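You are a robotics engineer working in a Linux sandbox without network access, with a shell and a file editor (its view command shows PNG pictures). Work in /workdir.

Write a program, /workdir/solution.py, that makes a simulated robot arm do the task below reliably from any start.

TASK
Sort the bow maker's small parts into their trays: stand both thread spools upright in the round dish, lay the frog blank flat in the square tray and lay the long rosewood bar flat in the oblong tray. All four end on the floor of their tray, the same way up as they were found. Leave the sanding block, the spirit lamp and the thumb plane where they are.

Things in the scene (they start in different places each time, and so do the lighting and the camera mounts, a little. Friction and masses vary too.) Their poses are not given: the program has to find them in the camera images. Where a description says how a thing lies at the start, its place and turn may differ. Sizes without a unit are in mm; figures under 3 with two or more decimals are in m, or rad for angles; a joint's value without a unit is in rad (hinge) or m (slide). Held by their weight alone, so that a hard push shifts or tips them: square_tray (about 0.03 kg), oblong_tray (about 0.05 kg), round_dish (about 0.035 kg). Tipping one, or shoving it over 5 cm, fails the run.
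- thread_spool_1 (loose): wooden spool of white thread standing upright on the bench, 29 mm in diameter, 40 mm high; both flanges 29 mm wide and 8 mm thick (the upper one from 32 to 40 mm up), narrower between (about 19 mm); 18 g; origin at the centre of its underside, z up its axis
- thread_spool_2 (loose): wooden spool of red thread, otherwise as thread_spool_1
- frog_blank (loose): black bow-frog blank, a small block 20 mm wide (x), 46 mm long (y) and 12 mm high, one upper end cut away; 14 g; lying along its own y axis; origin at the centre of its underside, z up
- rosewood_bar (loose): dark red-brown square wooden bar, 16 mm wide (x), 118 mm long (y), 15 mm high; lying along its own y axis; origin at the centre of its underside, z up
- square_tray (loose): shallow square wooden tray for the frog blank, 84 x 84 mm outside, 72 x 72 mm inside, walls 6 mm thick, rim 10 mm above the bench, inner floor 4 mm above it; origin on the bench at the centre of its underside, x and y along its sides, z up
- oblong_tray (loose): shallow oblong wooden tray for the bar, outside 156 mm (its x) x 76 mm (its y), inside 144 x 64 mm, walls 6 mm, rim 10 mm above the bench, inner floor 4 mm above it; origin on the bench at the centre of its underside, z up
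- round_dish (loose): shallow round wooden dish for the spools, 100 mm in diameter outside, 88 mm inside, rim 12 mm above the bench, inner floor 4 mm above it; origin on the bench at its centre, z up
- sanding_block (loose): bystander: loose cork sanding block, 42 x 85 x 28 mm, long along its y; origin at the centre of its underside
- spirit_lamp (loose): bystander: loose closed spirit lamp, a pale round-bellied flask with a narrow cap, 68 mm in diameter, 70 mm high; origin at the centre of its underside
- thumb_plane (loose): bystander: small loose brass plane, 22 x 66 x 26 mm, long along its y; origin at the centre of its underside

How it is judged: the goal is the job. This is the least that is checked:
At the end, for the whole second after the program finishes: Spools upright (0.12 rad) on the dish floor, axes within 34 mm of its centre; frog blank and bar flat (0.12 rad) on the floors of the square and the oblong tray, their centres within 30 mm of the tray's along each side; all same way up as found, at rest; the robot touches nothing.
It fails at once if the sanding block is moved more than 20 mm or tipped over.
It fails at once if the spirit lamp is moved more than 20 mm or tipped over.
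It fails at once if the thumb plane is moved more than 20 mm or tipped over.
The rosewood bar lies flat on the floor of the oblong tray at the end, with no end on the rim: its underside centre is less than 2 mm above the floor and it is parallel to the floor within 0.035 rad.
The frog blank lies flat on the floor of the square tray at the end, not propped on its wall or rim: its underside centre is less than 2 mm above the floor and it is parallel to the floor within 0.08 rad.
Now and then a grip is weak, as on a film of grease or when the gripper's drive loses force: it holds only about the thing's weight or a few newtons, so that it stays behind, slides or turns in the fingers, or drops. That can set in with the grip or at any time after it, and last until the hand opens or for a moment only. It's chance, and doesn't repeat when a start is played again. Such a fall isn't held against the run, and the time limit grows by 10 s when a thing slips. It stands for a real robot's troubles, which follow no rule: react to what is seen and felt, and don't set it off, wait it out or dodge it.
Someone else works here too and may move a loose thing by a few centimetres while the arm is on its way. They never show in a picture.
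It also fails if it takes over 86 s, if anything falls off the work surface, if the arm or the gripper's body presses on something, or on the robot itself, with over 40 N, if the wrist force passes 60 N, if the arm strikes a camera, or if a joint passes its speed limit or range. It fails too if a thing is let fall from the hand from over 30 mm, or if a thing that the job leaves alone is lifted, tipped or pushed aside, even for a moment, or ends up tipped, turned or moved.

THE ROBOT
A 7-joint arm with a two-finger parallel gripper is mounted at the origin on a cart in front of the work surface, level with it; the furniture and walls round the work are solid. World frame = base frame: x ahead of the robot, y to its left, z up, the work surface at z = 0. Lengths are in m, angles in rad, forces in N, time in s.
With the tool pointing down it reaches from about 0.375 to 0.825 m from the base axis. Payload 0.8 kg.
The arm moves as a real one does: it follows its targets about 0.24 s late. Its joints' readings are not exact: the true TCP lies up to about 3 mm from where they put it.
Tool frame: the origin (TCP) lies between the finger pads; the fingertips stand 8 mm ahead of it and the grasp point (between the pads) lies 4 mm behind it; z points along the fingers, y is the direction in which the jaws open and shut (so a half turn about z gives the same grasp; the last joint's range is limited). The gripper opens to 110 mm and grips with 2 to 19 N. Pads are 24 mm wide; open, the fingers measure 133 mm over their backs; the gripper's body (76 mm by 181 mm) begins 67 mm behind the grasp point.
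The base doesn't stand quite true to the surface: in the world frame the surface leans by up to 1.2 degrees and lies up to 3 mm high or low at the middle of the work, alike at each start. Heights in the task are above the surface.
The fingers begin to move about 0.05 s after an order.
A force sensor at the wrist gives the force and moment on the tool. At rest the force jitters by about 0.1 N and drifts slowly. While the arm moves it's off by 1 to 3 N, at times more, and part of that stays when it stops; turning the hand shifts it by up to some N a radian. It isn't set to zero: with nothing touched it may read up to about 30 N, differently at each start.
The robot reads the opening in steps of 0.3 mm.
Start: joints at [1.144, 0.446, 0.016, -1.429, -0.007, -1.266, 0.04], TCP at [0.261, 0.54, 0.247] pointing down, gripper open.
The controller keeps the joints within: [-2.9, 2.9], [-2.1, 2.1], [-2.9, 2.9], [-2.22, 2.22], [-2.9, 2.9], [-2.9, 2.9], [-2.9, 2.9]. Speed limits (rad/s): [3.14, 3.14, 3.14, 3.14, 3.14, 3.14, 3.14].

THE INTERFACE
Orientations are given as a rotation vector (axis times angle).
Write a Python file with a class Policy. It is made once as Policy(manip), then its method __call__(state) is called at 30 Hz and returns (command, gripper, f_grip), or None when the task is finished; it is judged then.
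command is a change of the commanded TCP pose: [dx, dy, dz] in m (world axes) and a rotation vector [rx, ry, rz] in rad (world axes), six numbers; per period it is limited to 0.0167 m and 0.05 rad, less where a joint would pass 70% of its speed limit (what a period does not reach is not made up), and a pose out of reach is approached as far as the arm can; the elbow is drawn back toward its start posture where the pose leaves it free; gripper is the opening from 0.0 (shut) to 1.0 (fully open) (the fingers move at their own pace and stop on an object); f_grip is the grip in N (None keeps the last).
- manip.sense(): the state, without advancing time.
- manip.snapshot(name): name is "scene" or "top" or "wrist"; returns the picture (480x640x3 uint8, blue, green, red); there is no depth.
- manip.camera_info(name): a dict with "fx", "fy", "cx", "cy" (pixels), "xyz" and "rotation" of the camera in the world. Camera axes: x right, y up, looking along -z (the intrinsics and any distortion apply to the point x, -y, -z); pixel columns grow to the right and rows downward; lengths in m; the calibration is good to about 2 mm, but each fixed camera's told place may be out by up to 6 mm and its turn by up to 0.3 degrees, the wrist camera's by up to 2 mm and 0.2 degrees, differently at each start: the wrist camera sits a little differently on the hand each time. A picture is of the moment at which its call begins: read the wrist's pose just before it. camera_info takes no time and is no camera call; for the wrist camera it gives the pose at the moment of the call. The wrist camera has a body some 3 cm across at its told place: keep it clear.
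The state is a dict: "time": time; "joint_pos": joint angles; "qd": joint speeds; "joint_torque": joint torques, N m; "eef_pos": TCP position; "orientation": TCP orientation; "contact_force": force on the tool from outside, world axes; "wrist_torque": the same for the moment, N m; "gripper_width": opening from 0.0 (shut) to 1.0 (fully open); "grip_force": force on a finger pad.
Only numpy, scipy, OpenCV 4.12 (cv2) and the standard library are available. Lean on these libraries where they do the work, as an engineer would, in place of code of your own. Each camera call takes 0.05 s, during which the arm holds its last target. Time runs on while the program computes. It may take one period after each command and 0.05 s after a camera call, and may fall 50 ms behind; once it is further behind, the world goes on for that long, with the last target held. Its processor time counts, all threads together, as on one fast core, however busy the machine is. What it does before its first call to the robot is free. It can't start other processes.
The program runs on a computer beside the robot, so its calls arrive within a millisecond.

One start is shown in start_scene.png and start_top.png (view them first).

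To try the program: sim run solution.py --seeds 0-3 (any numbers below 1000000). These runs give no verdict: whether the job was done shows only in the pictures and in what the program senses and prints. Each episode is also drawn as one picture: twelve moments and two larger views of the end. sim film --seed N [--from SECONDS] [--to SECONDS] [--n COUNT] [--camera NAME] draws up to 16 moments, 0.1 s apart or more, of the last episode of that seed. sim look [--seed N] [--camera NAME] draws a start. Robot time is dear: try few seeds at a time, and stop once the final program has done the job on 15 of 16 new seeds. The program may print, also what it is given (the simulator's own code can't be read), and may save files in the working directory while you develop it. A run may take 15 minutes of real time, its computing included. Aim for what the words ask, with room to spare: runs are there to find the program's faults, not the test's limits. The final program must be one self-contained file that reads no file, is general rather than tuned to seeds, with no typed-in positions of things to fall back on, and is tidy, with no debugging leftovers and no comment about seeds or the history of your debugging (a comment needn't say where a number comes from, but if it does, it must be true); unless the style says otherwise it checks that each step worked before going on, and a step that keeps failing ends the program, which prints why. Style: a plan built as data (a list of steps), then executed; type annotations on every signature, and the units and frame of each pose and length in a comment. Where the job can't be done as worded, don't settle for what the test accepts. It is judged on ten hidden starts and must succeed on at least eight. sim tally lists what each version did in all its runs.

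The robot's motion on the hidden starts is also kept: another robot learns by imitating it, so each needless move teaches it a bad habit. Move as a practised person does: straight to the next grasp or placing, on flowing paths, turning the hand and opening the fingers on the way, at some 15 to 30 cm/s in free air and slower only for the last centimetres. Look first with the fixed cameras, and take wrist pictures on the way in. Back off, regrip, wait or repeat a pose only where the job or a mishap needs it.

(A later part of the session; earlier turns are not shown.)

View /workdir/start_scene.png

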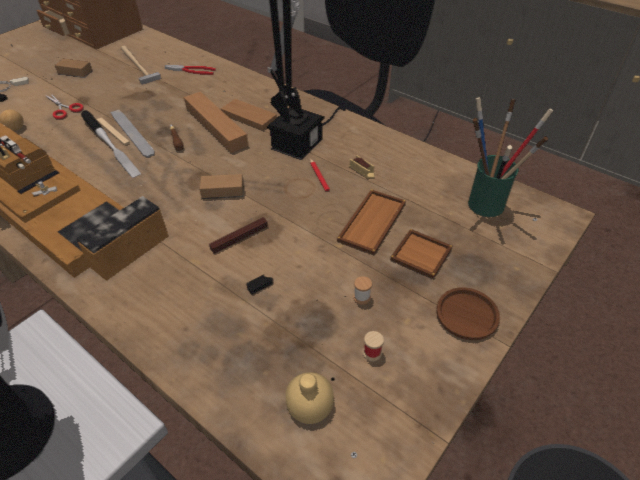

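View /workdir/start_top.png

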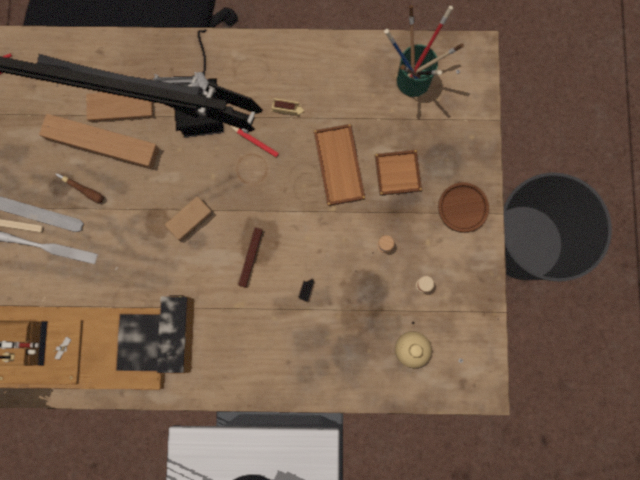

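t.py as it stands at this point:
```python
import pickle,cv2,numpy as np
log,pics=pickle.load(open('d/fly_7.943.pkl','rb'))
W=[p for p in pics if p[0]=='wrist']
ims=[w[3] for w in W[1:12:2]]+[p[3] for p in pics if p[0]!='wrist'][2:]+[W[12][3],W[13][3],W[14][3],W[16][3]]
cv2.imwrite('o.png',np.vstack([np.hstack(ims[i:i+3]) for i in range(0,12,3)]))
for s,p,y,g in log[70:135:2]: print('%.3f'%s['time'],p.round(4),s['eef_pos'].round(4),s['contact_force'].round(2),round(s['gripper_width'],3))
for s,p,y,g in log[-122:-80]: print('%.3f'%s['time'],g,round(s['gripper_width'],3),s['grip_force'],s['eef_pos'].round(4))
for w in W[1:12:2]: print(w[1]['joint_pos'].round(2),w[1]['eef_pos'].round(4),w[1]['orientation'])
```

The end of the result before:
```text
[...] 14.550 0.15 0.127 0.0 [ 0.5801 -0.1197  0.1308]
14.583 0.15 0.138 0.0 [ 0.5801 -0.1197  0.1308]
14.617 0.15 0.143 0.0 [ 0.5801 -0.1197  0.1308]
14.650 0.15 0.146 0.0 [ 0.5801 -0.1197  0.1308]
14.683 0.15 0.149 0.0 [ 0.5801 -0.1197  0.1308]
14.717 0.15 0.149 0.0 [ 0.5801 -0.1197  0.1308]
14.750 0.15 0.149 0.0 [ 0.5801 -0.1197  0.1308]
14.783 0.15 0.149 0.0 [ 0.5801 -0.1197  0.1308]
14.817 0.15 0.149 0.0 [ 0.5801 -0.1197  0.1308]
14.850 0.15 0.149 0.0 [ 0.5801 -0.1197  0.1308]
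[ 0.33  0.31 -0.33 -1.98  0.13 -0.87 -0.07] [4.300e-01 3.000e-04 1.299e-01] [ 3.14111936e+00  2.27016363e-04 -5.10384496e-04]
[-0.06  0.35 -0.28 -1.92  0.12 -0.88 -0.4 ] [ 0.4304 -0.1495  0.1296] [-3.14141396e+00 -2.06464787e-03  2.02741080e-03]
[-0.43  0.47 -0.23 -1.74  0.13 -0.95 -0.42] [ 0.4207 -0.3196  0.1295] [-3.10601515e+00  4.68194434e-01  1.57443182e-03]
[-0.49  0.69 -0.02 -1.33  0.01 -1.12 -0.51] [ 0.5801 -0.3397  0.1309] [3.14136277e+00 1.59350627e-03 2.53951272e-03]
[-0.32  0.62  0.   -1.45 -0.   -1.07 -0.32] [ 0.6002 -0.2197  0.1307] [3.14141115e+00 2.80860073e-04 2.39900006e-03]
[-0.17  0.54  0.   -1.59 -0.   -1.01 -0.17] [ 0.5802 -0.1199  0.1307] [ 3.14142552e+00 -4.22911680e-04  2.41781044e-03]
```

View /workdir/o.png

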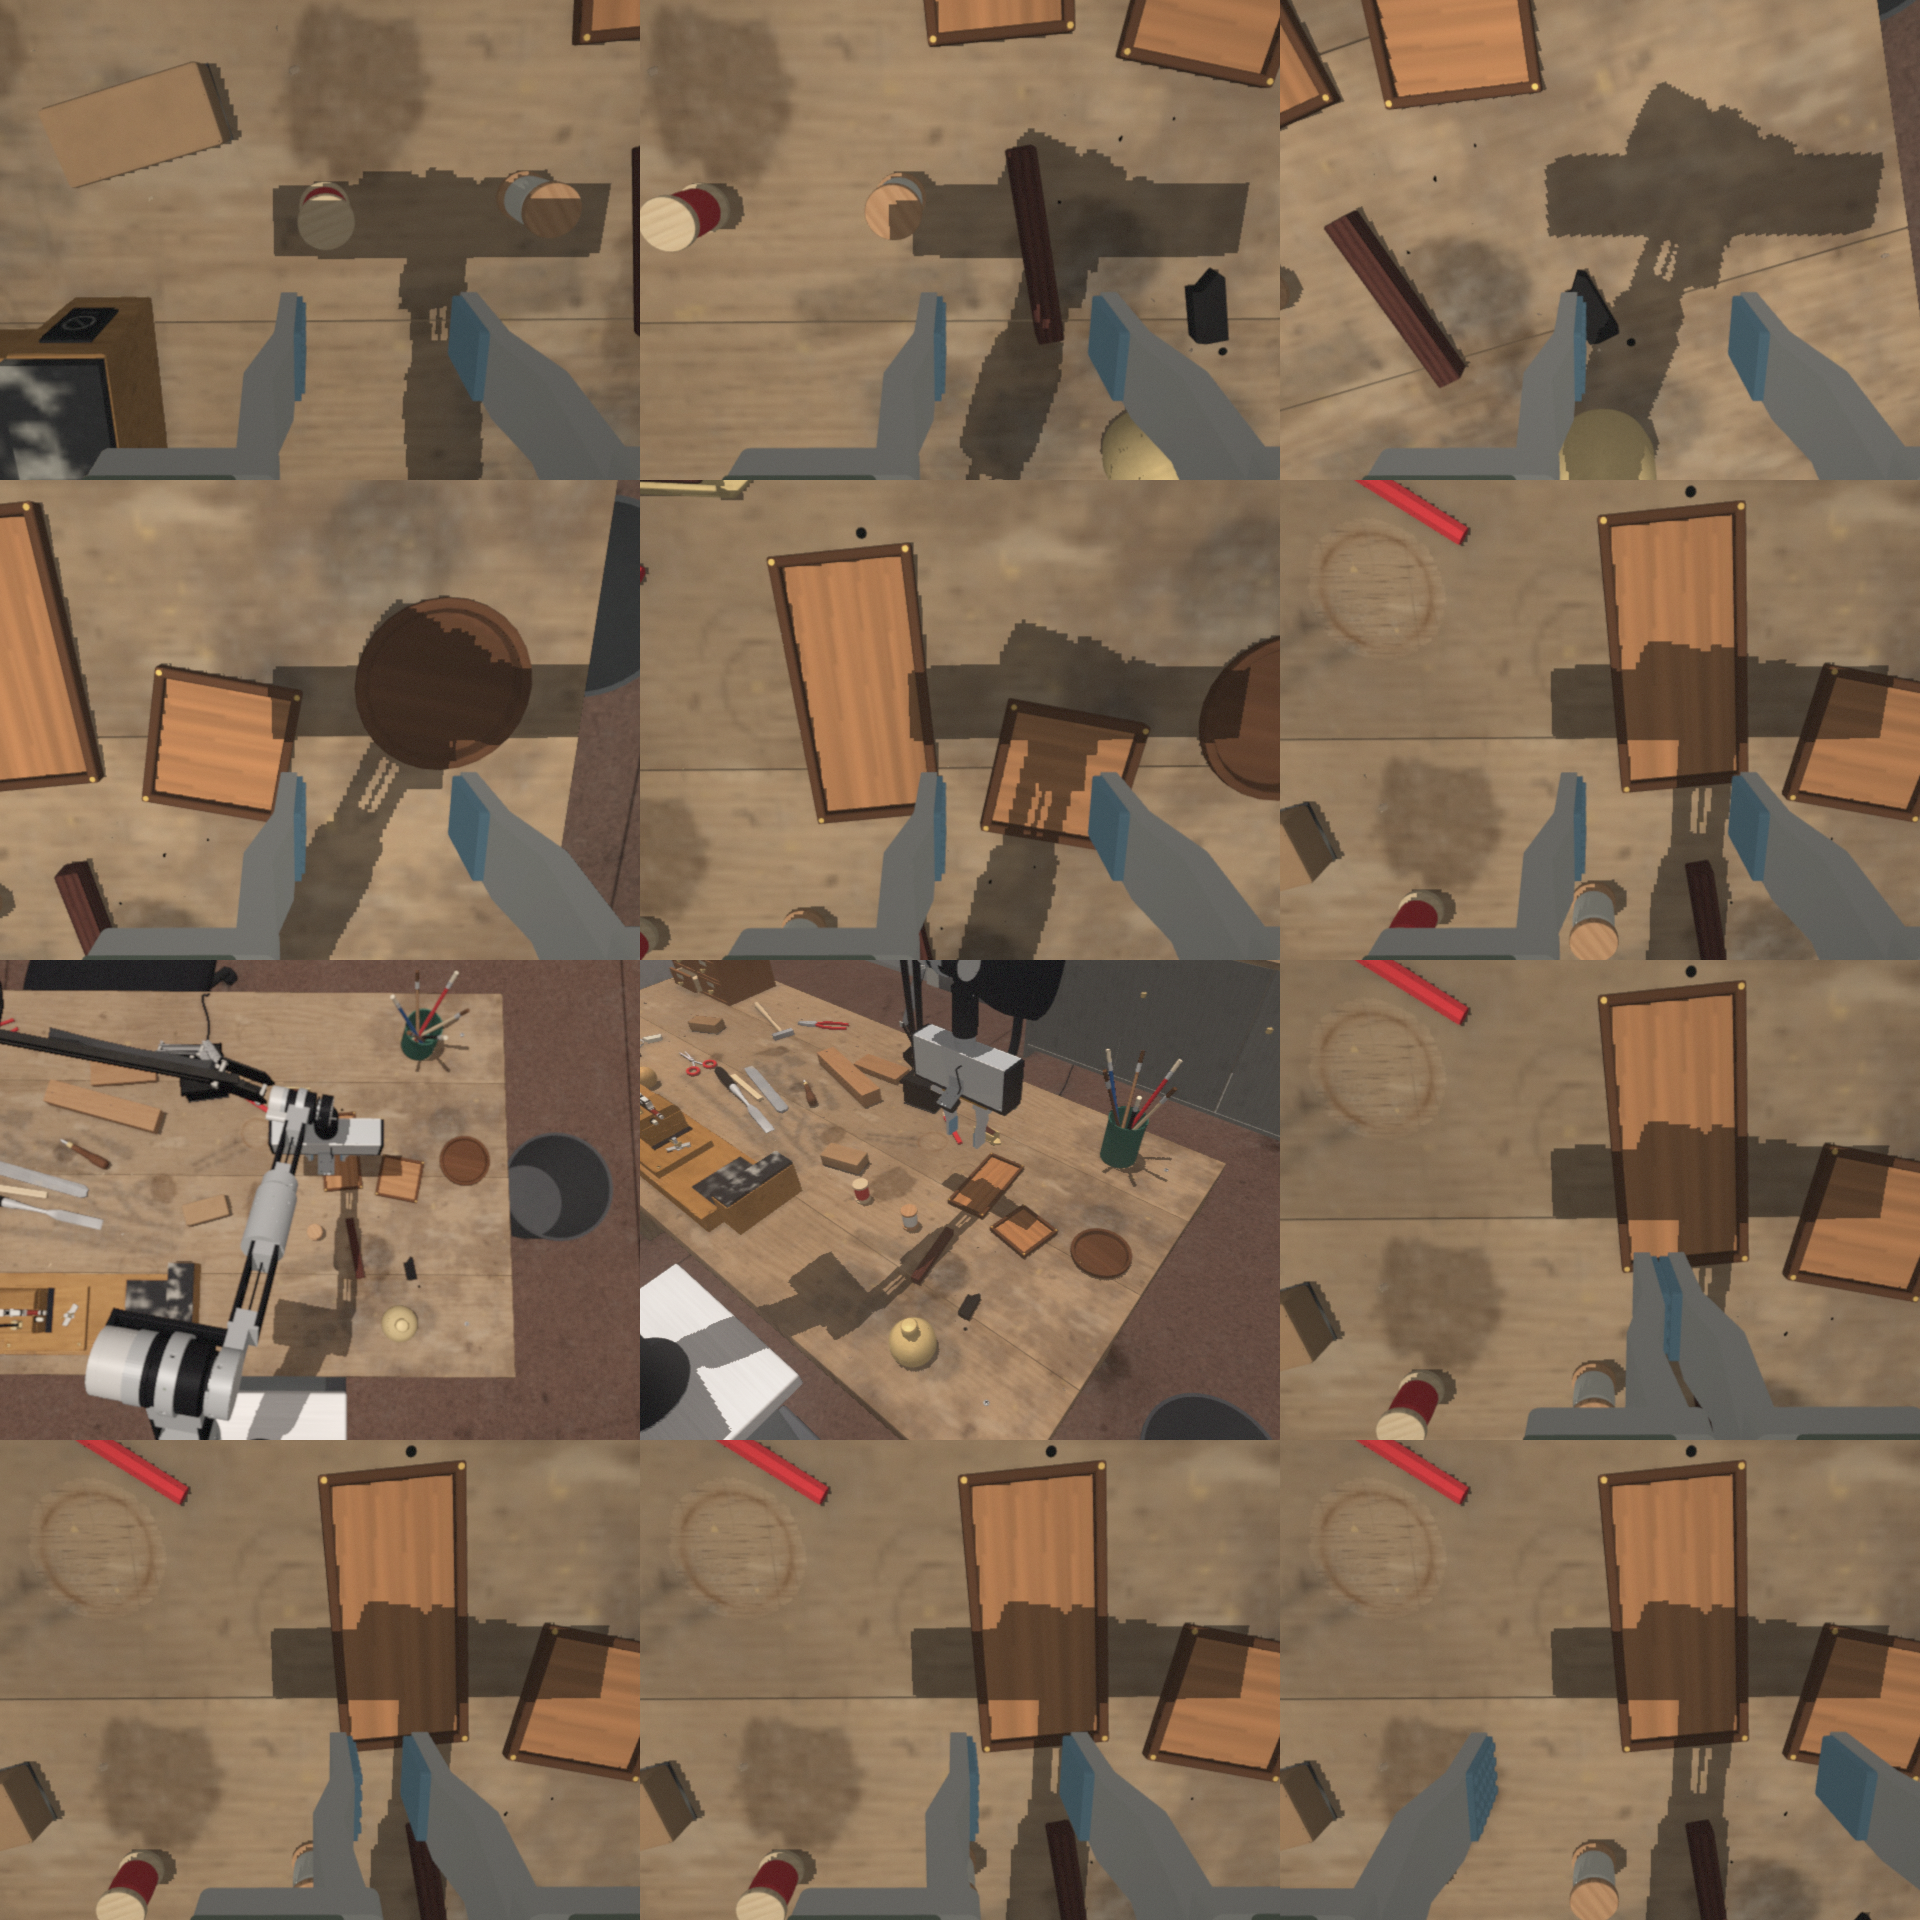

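```bash
cd /workdir; python3 -c "import matplotlib; print(matplotlib.__version__)"; cat > t.py <<'E'
import pickle,cv2,numpy as np,glob
for f in glob.glob('d/fly*'):
  log,pics=pickle.load(open(f,'rb'))
  F=np.array([l[0]['contact_force'] for l in log]);T=np.array([l[0]['time'] for l in log])
  d=np.linalg.norm(F-F[0],axis=1);i=d.argmax();print(T[i],d[i],T[d>3].round(2))
ims=[]
for f in sorted(glob.glob('d/fly*')):
  log,pics=pickle.load(open(f,'rb'))
  W=[p for p in pics if p[0]=='wrist']
  for w in (W[3],W[9]):
    im=w[3];l=np.log(cv2.GaussianBlur(im.astype(np.float32),(0,0),1)+3)
    a=l[...,2]-l[...,1];b=l[...,1]-l[...,0]
    g=lambda x:cv2.cvtColor(np.clip((x-np.median(x))*350+128,0,255).astype(np.uint8),8)
    ims.append(np.hstack([im,g(a),g(b)]))
cv2.imwrite('o.png',np.vstack(ims[:4]))
E
python3 t.py
```

View /workdir/o.png

```text
1.2 12.151853241857985 [1.2  1.23 1.43 1.87]
1.2 11.944653624039832 [1.2  1.23]
1.2 11.781477054560517 [1.2  1.23 8.63]
Traceback (most recent call last):
  File "<string>", line 1, in <module>
    import matplotlib; print(matplotlib.__version__)
    ^^^^^^^^^^^^^^^^^
ModuleNotFoundError: No module named 'matplotlib'
```

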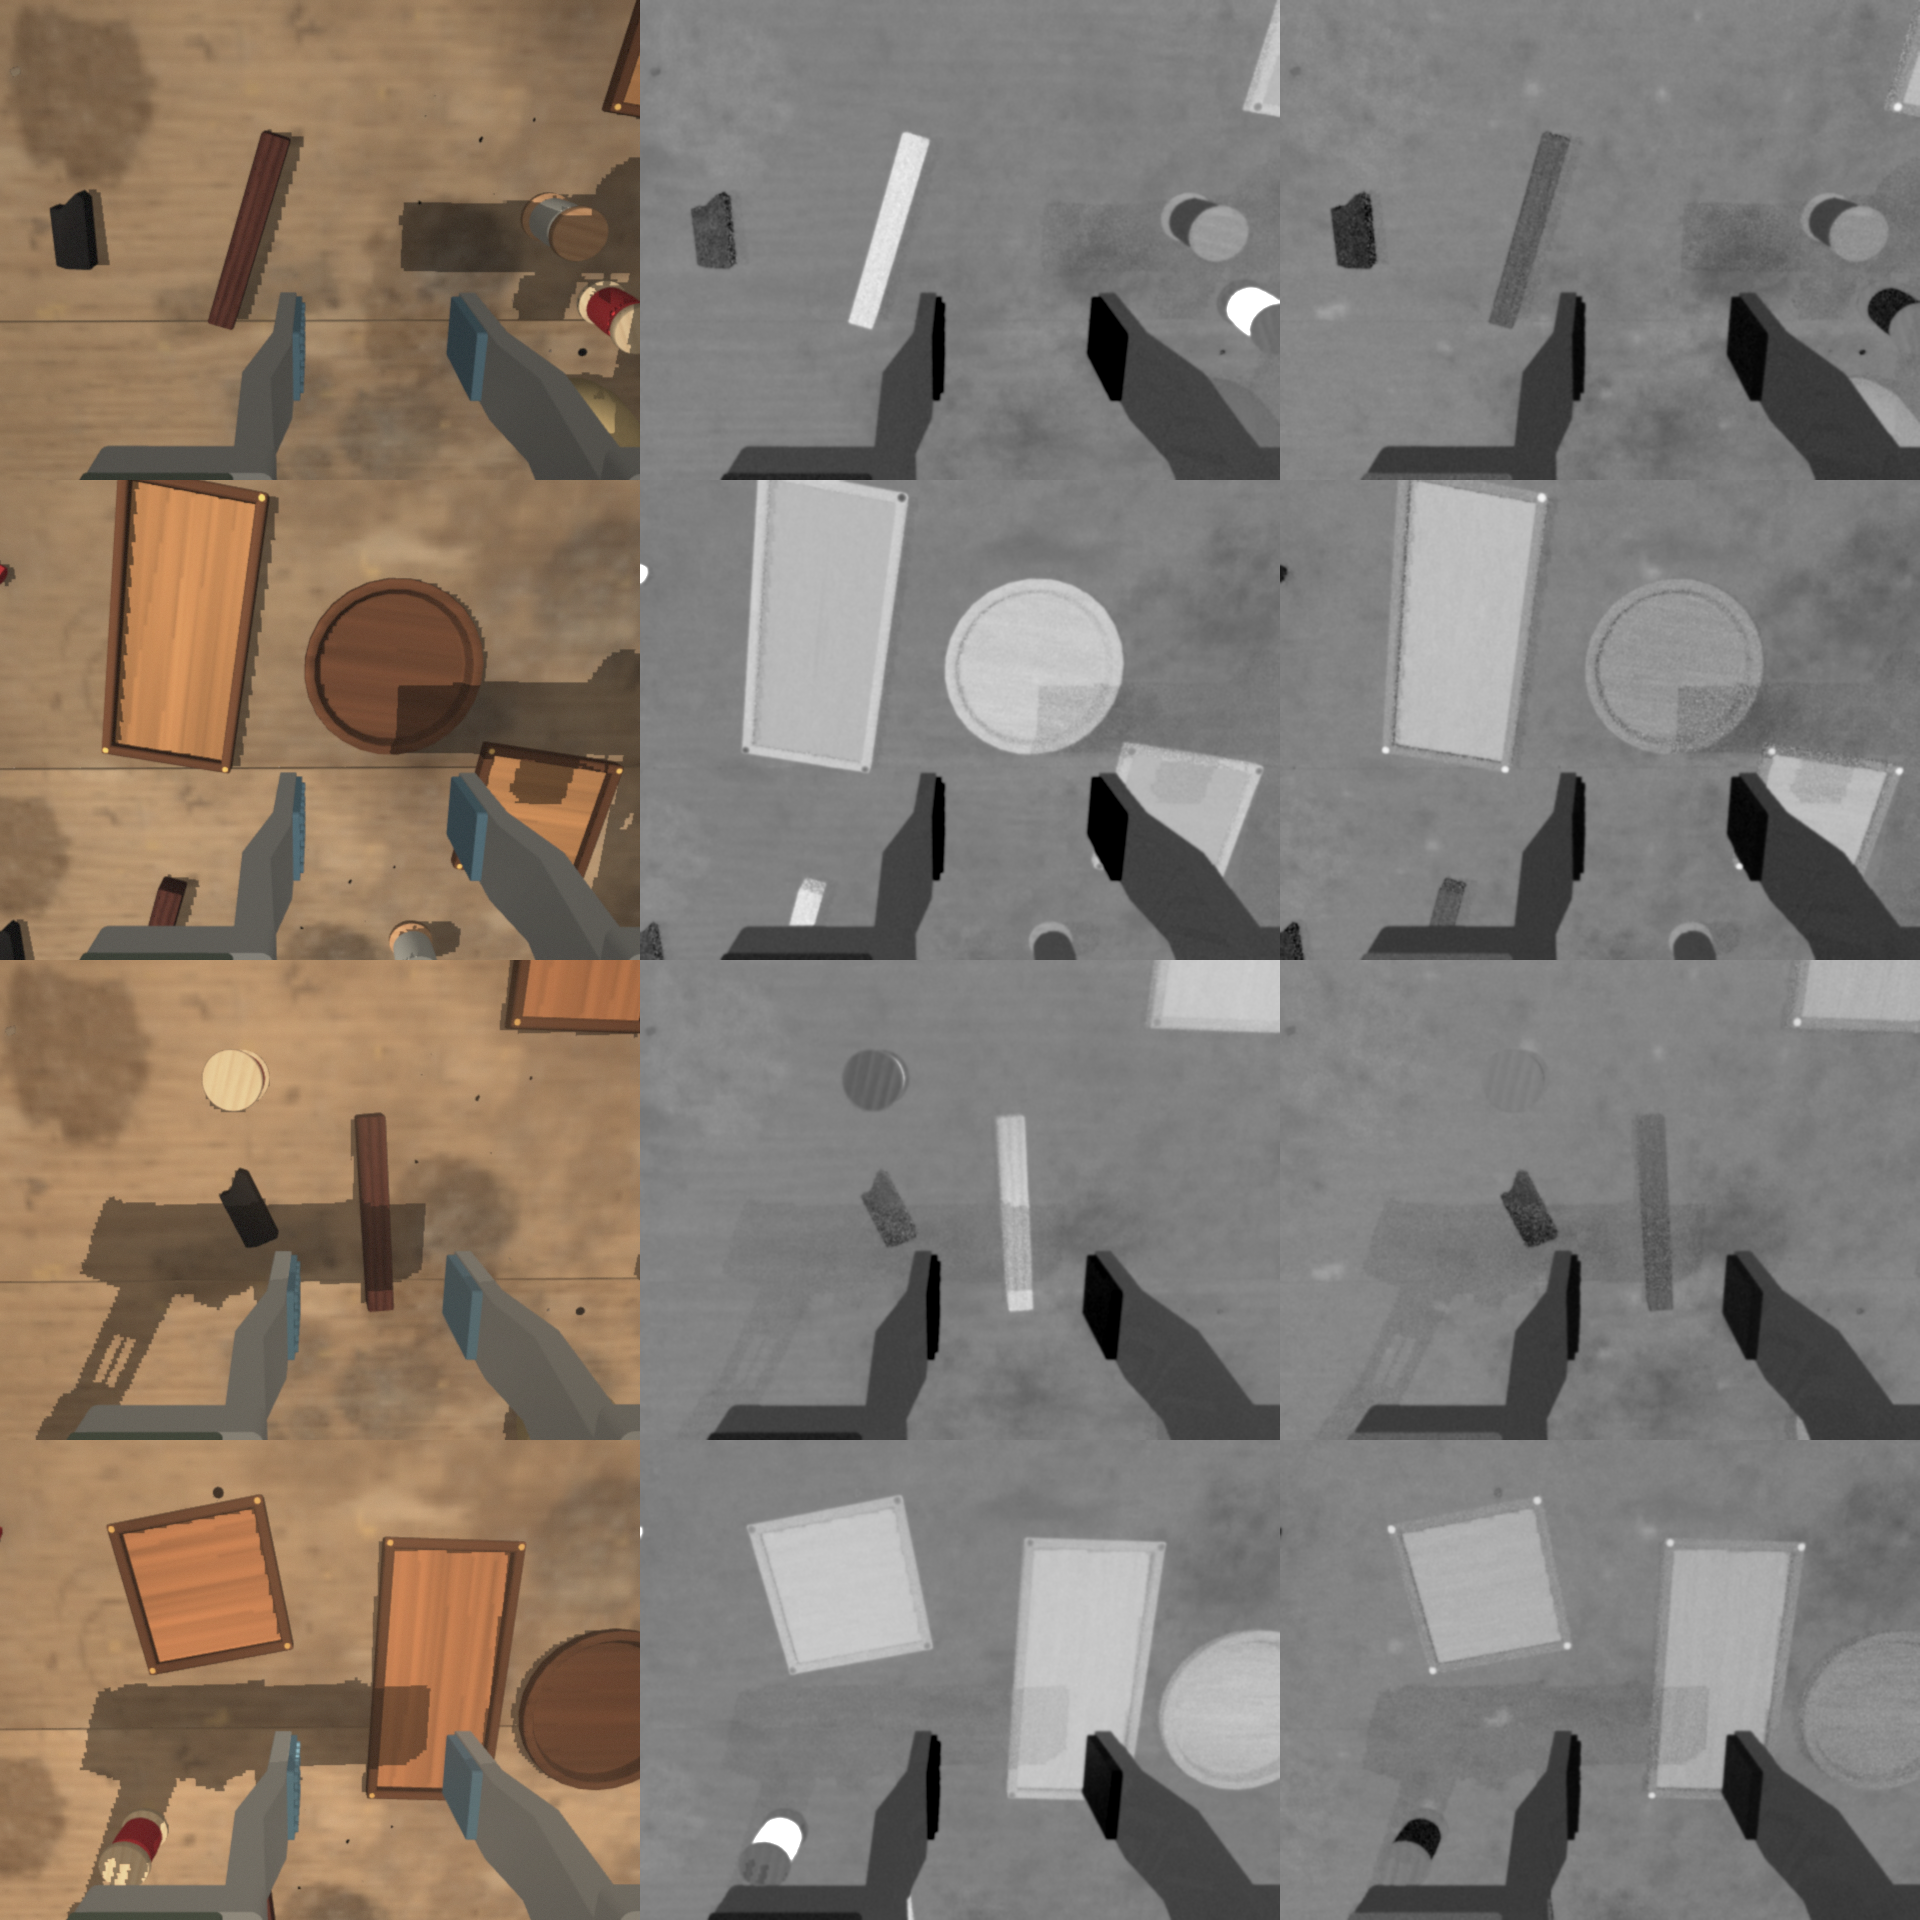

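```bash
cd /workdir; cat > t.py <<'E'
import pickle,cv2,numpy as np,glob
np.set_printoptions(suppress=True,linewidth=200)
log,pics=pickle.load(open('d/fly_7.943.pkl','rb'))
for s,p,y,g in log[24:44]: print('%.3f'%s['time'],p.round(4),s['eef_pos'].round(4),s['contact_force'].round(2),s['joint_pos'].round(2),s['qd'].round(2))
E
python3 t.py
cat > probe3.py <<'E'
import numpy as np, cv2, pickle
from scipy.spatial.transform import Rotation as R
def down(y,t=0): return R.from_euler('z',y)*R.from_euler('y',-t)*R.from_euler('x',np.pi)
class Policy:
    def __init__(s, m): s.m=m; s.g=None; s.log=[]; s.pics=[]; s.grip=.15
    def snap(s,c):
        st=s.m.sense(); s.pics.append((c,st,s.m.camera_info(c),s.m.snapshot(c)))
    def go(s,p,yaw,T,t=0):
        p0,y0=s.p.copy(),s.yaw;n=int(T*30)
        for i in range(1,n+1):
            u=i/n;u=u*u*(3-2*u)
            yield p0+(np.array(p)-p0)*u,y0+(np.array([yaw,t])-y0)*u
    def hold(s,T):
        for i in range(int(T*30)): yield s.p,s.yaw
    def run(s):
        s.snap('top');s.snap('scene');s.snap('wrist')
        yield from s.go([.40,.1,.18],.2,2.5)
        for x,y in [(.375,0),(.515,-.19),(.45,-.42)]:
            yield from s.go([x,y,.08],0,1.2)
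            yield from s.go([x,y,.024],0,.7); yield from s.hold(.4)
            f0=s.st['contact_force'][2]
            while s.st['contact_force'][2]-f0<3 and s.p[2]>-.01: yield s.p-[0,0,.0004],s.yaw
            print('touch',s.st['time'],s.st['eef_pos'],s.p)
            yield from s.hold(.3); s.snap('wrist')
            yield from s.go([x,y,.08],0,.6)
        if s.n=='7.943':
            yield from s.go([.42,.1,.22],0,2)
            yield from s.go([.45,.22,.36],-.9,3,1.7); yield from s.hold(.5); s.snap('wrist')
    def __call__(s, st):
        s.st=st
        if s.g is None:
            s.g=s.run(); s.p=st['eef_pos'].copy(); s.R=R.from_rotvec(st['orientation']); x=s.R.as_matrix()[:,0]; s.yaw=np.array([np.arctan2(x[1],x[0]),0]); s.n='%.3f'%st['contact_force'][0]
        try: p,y=next(s.g)
        except StopIteration:
            pickle.dump((s.log,s.pics),open(f'd/touch_{s.n}.pkl','wb')); return None
        Rn=down(*y); c=np.r_[p-s.p,(Rn*s.R.inv()).as_rotvec()]; s.p,s.yaw,s.R=p,y,Rn
        s.log.append((st,p,y,s.grip))
        return c,s.grip,10
E
sim run probe3.py --seeds 0-2; cat > t.py <<'E'
import pickle,cv2,numpy as np,glob
np.set_printoptions(suppress=True,linewidth=200)
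log,pics=pickle.load(open('d/touch_7.943.pkl','rb'))
cv2.imwrite('o.png',pics[-1][3]);print(pics[-1][2])
for s,p,y,g in log[150:215]: print('%.3f'%s['time'],p.round(4),s['eef_pos'].round(4),s['contact_force'].round(2))
E
python3 t.py
```

View /workdir/o.png

```text
0.900 [0.3024 0.4258 0.2391] [0.2839 0.4793 0.2433] [  7.32  15.04 -26.17] [ 1.11  0.37 -0.04 -1.55  0.02 -1.22  0.07] [-0.13 -0.21 -0.17 -0.34  0.06  0.12  0.07]
0.933 [0.3052 0.4179 0.2386] [0.2863 0.4731 0.2429] [  7.7   15.19 -27.  ] [ 1.1   0.36 -0.05 -1.57  0.02 -1.21  0.07] [-0.14 -0.22 -0.18 -0.34  0.06  0.13  0.07]
0.967 [0.3081 0.4098 0.2381] [0.2887 0.4666 0.2426] [  6.84  14.94 -26.73] [ 1.1   0.35 -0.05 -1.58  0.02 -1.21  0.07] [-0.14 -0.22 -0.19 -0.35  0.06  0.13  0.07]
1.000 [0.3111 0.4017 0.2377] [0.2912 0.4599 0.2422] [  8.14  15.84 -26.56] [ 1.09  0.35 -0.06 -1.59  0.02 -1.2   0.07] [-0.15 -0.22 -0.19 -0.35  0.05  0.13  0.07]
1.033 [0.3141 0.3934 0.2372] [0.2937 0.453  0.2419] [  8.24  16.34 -24.89] [ 1.09  0.34 -0.07 -1.6   0.02 -1.2   0.08] [-0.16 -0.23 -0.2  -0.36  0.05  0.13  0.07]
1.067 [0.3171 0.385  0.2367] [0.2963 0.4459 0.2415] [  7.75  16.96 -25.76] [ 1.08  0.33 -0.07 -1.61  0.02 -1.2   0.08] [-0.17 -0.23 -0.2  -0.36  0.05  0.13  0.06]
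1.100 [0.3202 0.3765 0.2362] [0.299  0.4386 0.2411] [  8.13  15.53 -26.15] [ 1.08  0.32 -0.08 -1.62  0.03 -1.19  0.08] [-0.18 -0.23 -0.21 -0.36  0.05  0.13  0.06]
1.133 [0.3233 0.3679 0.2357] [0.3018 0.4311 0.2407] [  8.59  16.3  -26.12] [ 1.07  0.32 -0.09 -1.64  0.03 -1.19  0.08] [-0.19 -0.23 -0.21 -0.36  0.05  0.13  0.06]
1.167 [0.3264 0.3593 0.2352] [0.3047 0.4234 0.2402] [  8.52  15.34 -26.43] [ 1.06  0.31 -0.09 -1.65  0.03 -1.18  0.08] [-0.19 -0.23 -0.22 -0.36  0.05  0.12  0.05]
1.200 [0.3295 0.3506 0.2347] [0.3052 0.4178 0.2397] [  0.21  24.24 -26.01] [ 1.06  0.3  -0.1  -1.66  0.04 -1.18  0.09] [-0.15 -0.23 -0.11 -0.34  0.22  0.13  0.02]
1.233 [0.3327 0.3418 0.2342] [0.3058 0.4121 0.2392] [  3.19  19.69 -25.74] [ 1.05  0.29 -0.1  -1.67  0.04 -1.17  0.09] [-0.17 -0.23 -0.16 -0.35 -0.11  0.09  0.06]
1.267 [0.3358 0.3331 0.2337] [0.3094 0.4036 0.2388] [  7.04  16.55 -25.75] [ 1.05  0.29 -0.11 -1.68  0.04 -1.17  0.09] [-0.23 -0.22 -0.27 -0.35 -0.    0.12  0.05]
1.300 [0.339  0.3243 0.2331] [0.3138 0.3941 0.2384] [  6.69  15.18 -26.11] [ 1.04  0.28 -0.12 -1.69  0.04 -1.17  0.09] [-0.25 -0.22 -0.3  -0.35  0.    0.11  0.04]
1.333 [0.3422 0.3155 0.2326] [0.3181 0.3845 0.2379] [  6.95  15.47 -26.27] [ 1.03  0.27 -0.13 -1.71  0.04 -1.16  0.09] [-0.26 -0.22 -0.28 -0.34 -0.    0.11  0.03]
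1.367 [0.3454 0.3067 0.2321] [0.322  0.3752 0.2375] [  8.38  17.17 -26.74] [ 1.02  0.27 -0.14 -1.72  0.04 -1.16  0.09] [-0.27 -0.21 -0.26 -0.33  0.03  0.11  0.03]
1.400 [0.3485 0.2979 0.2316] [0.3255 0.3663 0.237 ] [  8.33  16.96 -26.39] [ 1.01  0.26 -0.15 -1.73  0.04 -1.16  0.09] [-0.27 -0.2  -0.25 -0.32  0.04  0.11  0.02]
1.433 [0.3517 0.2892 0.2311] [0.3287 0.3576 0.2365] [  8.73  14.32 -26.28] [ 1.    0.25 -0.16 -1.74  0.04 -1.15  0.09] [-0.27 -0.2  -0.24 -0.31  0.04  0.1   0.01]
1.467 [0.3548 0.2805 0.2306] [0.3319 0.349  0.236 ] [  8.44  15.23 -26.19] [ 0.99  0.25 -0.16 -1.75  0.04 -1.15  0.09] [-0.28 -0.19 -0.24 -0.3   0.03  0.1   0.01]
1.500 [0.3579 0.2719 0.2301] [0.335  0.3404 0.2354] [  8.71  16.6  -25.86] [ 0.98  0.24 -0.17 -1.76  0.04 -1.15  0.09] [-0.29 -0.18 -0.24 -0.29  0.03  0.1   0.  ]
1.533 [0.361  0.2633 0.2296] [0.3382 0.3317 0.2349] [  7.33  16.14 -26.37] [ 0.97  0.23 -0.18 -1.77  0.04 -1.14  0.09] [-0.3  -0.17 -0.24 -0.28  0.03  0.09 -0.  ]
seed 0: ran (24.88 s)
  peaks (forces smoothed over 0.04 s; joint_speed as a share of its limit): {'wrist_N': 31.88, 'joint_speed': 0.6}
  printed:
    touch 6.7833 [3.75225087e-01 2.93614369e-04 5.53953725e-03] [0.375 0.    0.002]
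    touch 11.8333 [ 0.51522308 -0.18971923  0.00611361] [ 0.515  -0.19    0.0024]
    touch 17.0833 [ 0.45019831 -0.41972634  0.00365023] [ 4.5000000e-01 -4.2000000e-01 -9.4325589e-18]
seed 1: ran (19.33 s)
  peaks (forces smoothed over 0.04 s; joint_speed as a share of its limit): {'wrist_N': 31.84, 'joint_speed': 0.2}
  printed:
    touch 6.7833 [3.75220417e-01 2.99048217e-04 5.54072040e-03] [0.375 0.    0.002]
    touch 11.8333 [ 0.51521717 -0.18971151  0.00610283] [ 0.515  -0.19    0.0024]
    touch 17.0833 [ 0.45019117 -0.41972523  0.00365071] [ 4.5000000e-01 -4.2000000e-01 -9.4325589e-18]
seed 2: ran (19.33 s)
  peaks (forces smoothed over 0.04 s; joint_speed as a share of its limit): {'wrist_N': 31.85, 'joint_speed': 0.2}; upsets: ['thread_spool_1 was moved 19 mm at 8.4 s']
  printed:
    touch 6.7833 [3.75231070e-01 2.93228072e-04 5.54044029e-03] [0.375 0.    0.002]
    touch 11.8333 [ 0.51522935 -0.1897265   0.00611678] [ 0.515  -0.19    0.0024]
    touch 17.0833 [ 0.4502172  -0.41972337  0.00364168] [ 4.5000000e-01 -4.2000000e-01 -9.4325589e-18]
seed 0 drawn, picture: /workdir/pics/film_20_0.png
seed 1 drawn, picture: /workdir/pics/film_20_1.png
seed 2 drawn, picture: /workdir/pics/film_20_2.png
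3 run
{'fx': 482.0701056214465, 'fy': 482.0701056214465, 'cx': 315.1784501889931, 'cy': 234.78729406603887, 'xyz': array([0.37145397, 0.35120042, 0.4128306 ]), 'rotation': array([ 0.58909107, -1.6846954 , -1.94391041])}
5.150 [0.375  0.     0.0212] [0.3754 0.0003 0.0246] [  8.22  14.44 -26.11]
5.183 [0.375  0.     0.0208] [0.3754 0.0003 0.0244] [  8.52  14.19 -25.87]
5.217 [0.375  0.     0.0204] [0.3753 0.0004 0.024 ] [  8.75  14.22 -25.54]
5.250 [0.375 0.    0.02 ] [0.3753 0.0003 0.0237] [  8.54  14.   -25.62]
5.283 [0.375  0.     0.0196] [0.3753 0.0003 0.0234] [  8.82  14.34 -25.82]
5.317 [0.375  0.     0.0192] [0.3753 0.0003 0.023 ] [  8.83  14.52 -26.14]
5.350 [0.375  0.     0.0188] [0.3753 0.0003 0.0226] [  8.76  14.77 -25.53]
5.383 [0.375  0.     0.0184] [0.3752 0.0003 0.0222] [  8.7   14.85 -25.69]
5.417 [0.375 0.    0.018] [0.3752 0.0003 0.0218] [  8.61  14.8  -26.06]
5.450 [0.375  0.     0.0176] [0.3752 0.0003 0.0214] [  8.62  14.48 -25.59]
5.483 [0.375  0.     0.0172] [0.3752 0.0003 0.021 ] [  8.66  14.4  -25.7 ]
5.517 [0.375  0.     0.0168] [0.3752 0.0003 0.0206] [  8.53  14.26 -25.53]
5.550 [0.375  0.     0.0164] [0.3752 0.0003 0.0202] [  8.81  14.63 -25.39]
5.583 [0.375 0.    0.016] [0.3752 0.0003 0.0198] [  8.63  14.55 -25.64]
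5.617 [0.375  0.     0.0156] [0.3752 0.0003 0.0195] [  8.51  14.77 -25.63]
5.650 [0.375  0.     0.0152] [0.3752 0.0003 0.0191] [  8.45  14.65 -25.62]
5.683 [0.375  0.     0.0148] [0.3752 0.0003 0.0187] [  8.94  14.65 -25.54]
5.717 [0.375  0.     0.0144] [0.3752 0.0003 0.0183] [  8.96  14.23 -25.74]
5.750 [0.375 0.    0.014] [0.3752 0.0003 0.0179] [  8.95  14.36 -25.6 ]
5.783 [0.375  0.     0.0136] [0.3752 0.0003 0.0175] [  8.88  14.3  -25.61]
5.817 [0.375  0.     0.0132] [0.3752 0.0003 0.0171] [  8.83  14.62 -25.72]
5.850 [0.375  0.     0.0128] [0.3752 0.0003 0.0167] [  8.88  14.67 -25.91]
5.883 [0.375  0.     0.0124] [0.3752 0.0003 0.0163] [  8.93  14.46 -25.52]
5.917 [0.375 0.    0.012] [0.3752 0.0003 0.0159] [  9.06  14.45 -25.62]
5.950 [0.375  0.     0.0116] [0.3752 0.0003 0.0155] [  9.23  14.51 -25.69]
5.983 [0.375  0.     0.0112] [0.3752 0.0003 0.0151] [  8.95  14.69 -25.54]
6.017 [0.375  0.     0.0108] [0.3752 0.0003 0.0147] [  8.78  14.85 -25.7 ]
6.050 [0.375  0.     0.0104] [0.3752 0.0003 0.0143] [  8.74  14.71 -25.71]
6.083 [0.375 0.    0.01 ] [0.3752 0.0003 0.0139] [  8.81  15.07 -26.05]
6.117 [0.375  0.     0.0096] [0.3752 0.0003 0.0135] [  8.7   14.93 -25.98]
6.150 [0.375  0.     0.0092] [0.3752 0.0003 0.0131] [  8.79  14.84 -25.79]
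6.183 [0.375  0.     0.0088] [0.3752 0.0003 0.0127] [  8.76  14.74 -25.61]
6.217 [0.375  0.     0.0084] [0.3752 0.0003 0.0123] [  8.86  14.21 -25.73]
6.250 [0.375 0.    0.008] [0.3752 0.0003 0.0119] [  8.64  14.53 -25.84]
6.283 [0.375  0.     0.0076] [0.3752 0.0003 0.0115] [  8.48  14.64 -25.93]
6.317 [0.375  0.     0.0072] [0.3752 0.0003 0.0111] [  8.6   14.55 -25.68]
6.350 [0.375  0.     0.0068] [0.3752 0.0003 0.0107] [  8.81  14.76 -25.59]
6.383 [0.375  0.     0.0064] [0.3752 0.0003 0.0103] [  8.92  14.66 -25.78]
6.417 [0.375 0.    0.006] [0.3752 0.0003 0.0099] [  8.55  14.76 -25.97]
6.450 [0.375  0.     0.0056] [0.3752 0.0003 0.0095] [  8.79  14.81 -25.78]
6.483 [0.375  0.     0.0052] [0.3752 0.0003 0.0091] [  8.56  14.61 -25.67]
6.517 [0.375  0.     0.0048] [0.3752 0.0003 0.0087] [  8.43  14.42 -25.81]
6.550 [0.375  0.     0.0044] [0.3752 0.0003 0.0083] [  8.44  14.38 -25.78]
6.583 [0.375 0.    0.004] [0.3752 0.0003 0.0079] [  8.57  14.58 -25.72]
6.617 [0.375  0.     0.0036] [0.3752 0.0003 0.0075] [  8.65  14.86 -25.68]
6.650 [0.375  0.     0.0032] [0.3752 0.0003 0.0071] [  8.91  14.65 -25.79]
6.683 [0.375  0.     0.0028] [0.3752 0.0003 0.0067] [  9.12  14.77 -25.57]
6.717 [0.375  0.     0.0024] [0.3752 0.0003 0.0063] [  8.9   14.69 -25.57]
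6.750 [0.375 0.    0.002] [0.3752 0.0003 0.0059] [  8.78  14.81 -25.63]
6.783 [0.375 0.    0.002] [0.3752 0.0003 0.0055] [  7.36  15.03 -18.13]
6.817 [0.375 0.    0.002] [0.3752 0.0003 0.0055] [  6.45  15.93 -10.18]
6.850 [0.375 0.    0.002] [0.3752 0.0003 0.0055] [ 5.52 16.11 -8.21]
6.883 [0.375 0.    0.002] [0.3752 0.0003 0.0054] [ 4.46 16.41 -6.55]
6.917 [0.375 0.    0.002] [0.3752 0.0003 0.0054] [ 3.43 16.64 -3.5 ]
6.950 [0.375 0.    0.002] [0.3752 0.0003 0.0054] [ 2.84 16.91 -0.4 ]
6.983 [0.375 0.    0.002] [0.3752 0.0003 0.0054] [ 2.32 16.93  0.78]
7.017 [0.375 0.    0.002] [0.3752 0.0003 0.0054] [ 1.85 16.94  1.77]
7.050 [0.375 0.    0.002] [0.3752 0.0003 0.0054] [ 1.57 16.87  2.82]
7.083 [0.375  0.     0.0027] [0.3752 0.0003 0.0054] [ 1.37 16.99  3.41]
7.167 [0.375  0.     0.0047] [0.3752 0.0003 0.0054] [ 0.79 17.09  4.67]
7.200 [0.375  0.     0.0078] [0.3752 0.0003 0.0054] [ 0.74 17.1   4.68]
7.233 [0.375  0.     0.0118] [0.3752 0.0003 0.0054] [ 0.76 17.03  4.74]
7.267 [0.375  0.     0.0167] [0.3752 0.0003 0.0054] [ 0.59 17.03  4.66]
7.300 [0.375  0.     0.0222] [0.3752 0.0003 0.0054] [ 2.02 16.5   2.82]
7.333 [0.375  0.     0.0282] [0.3752 0.0003 0.0055] [  6.1   14.22 -10.99]
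```

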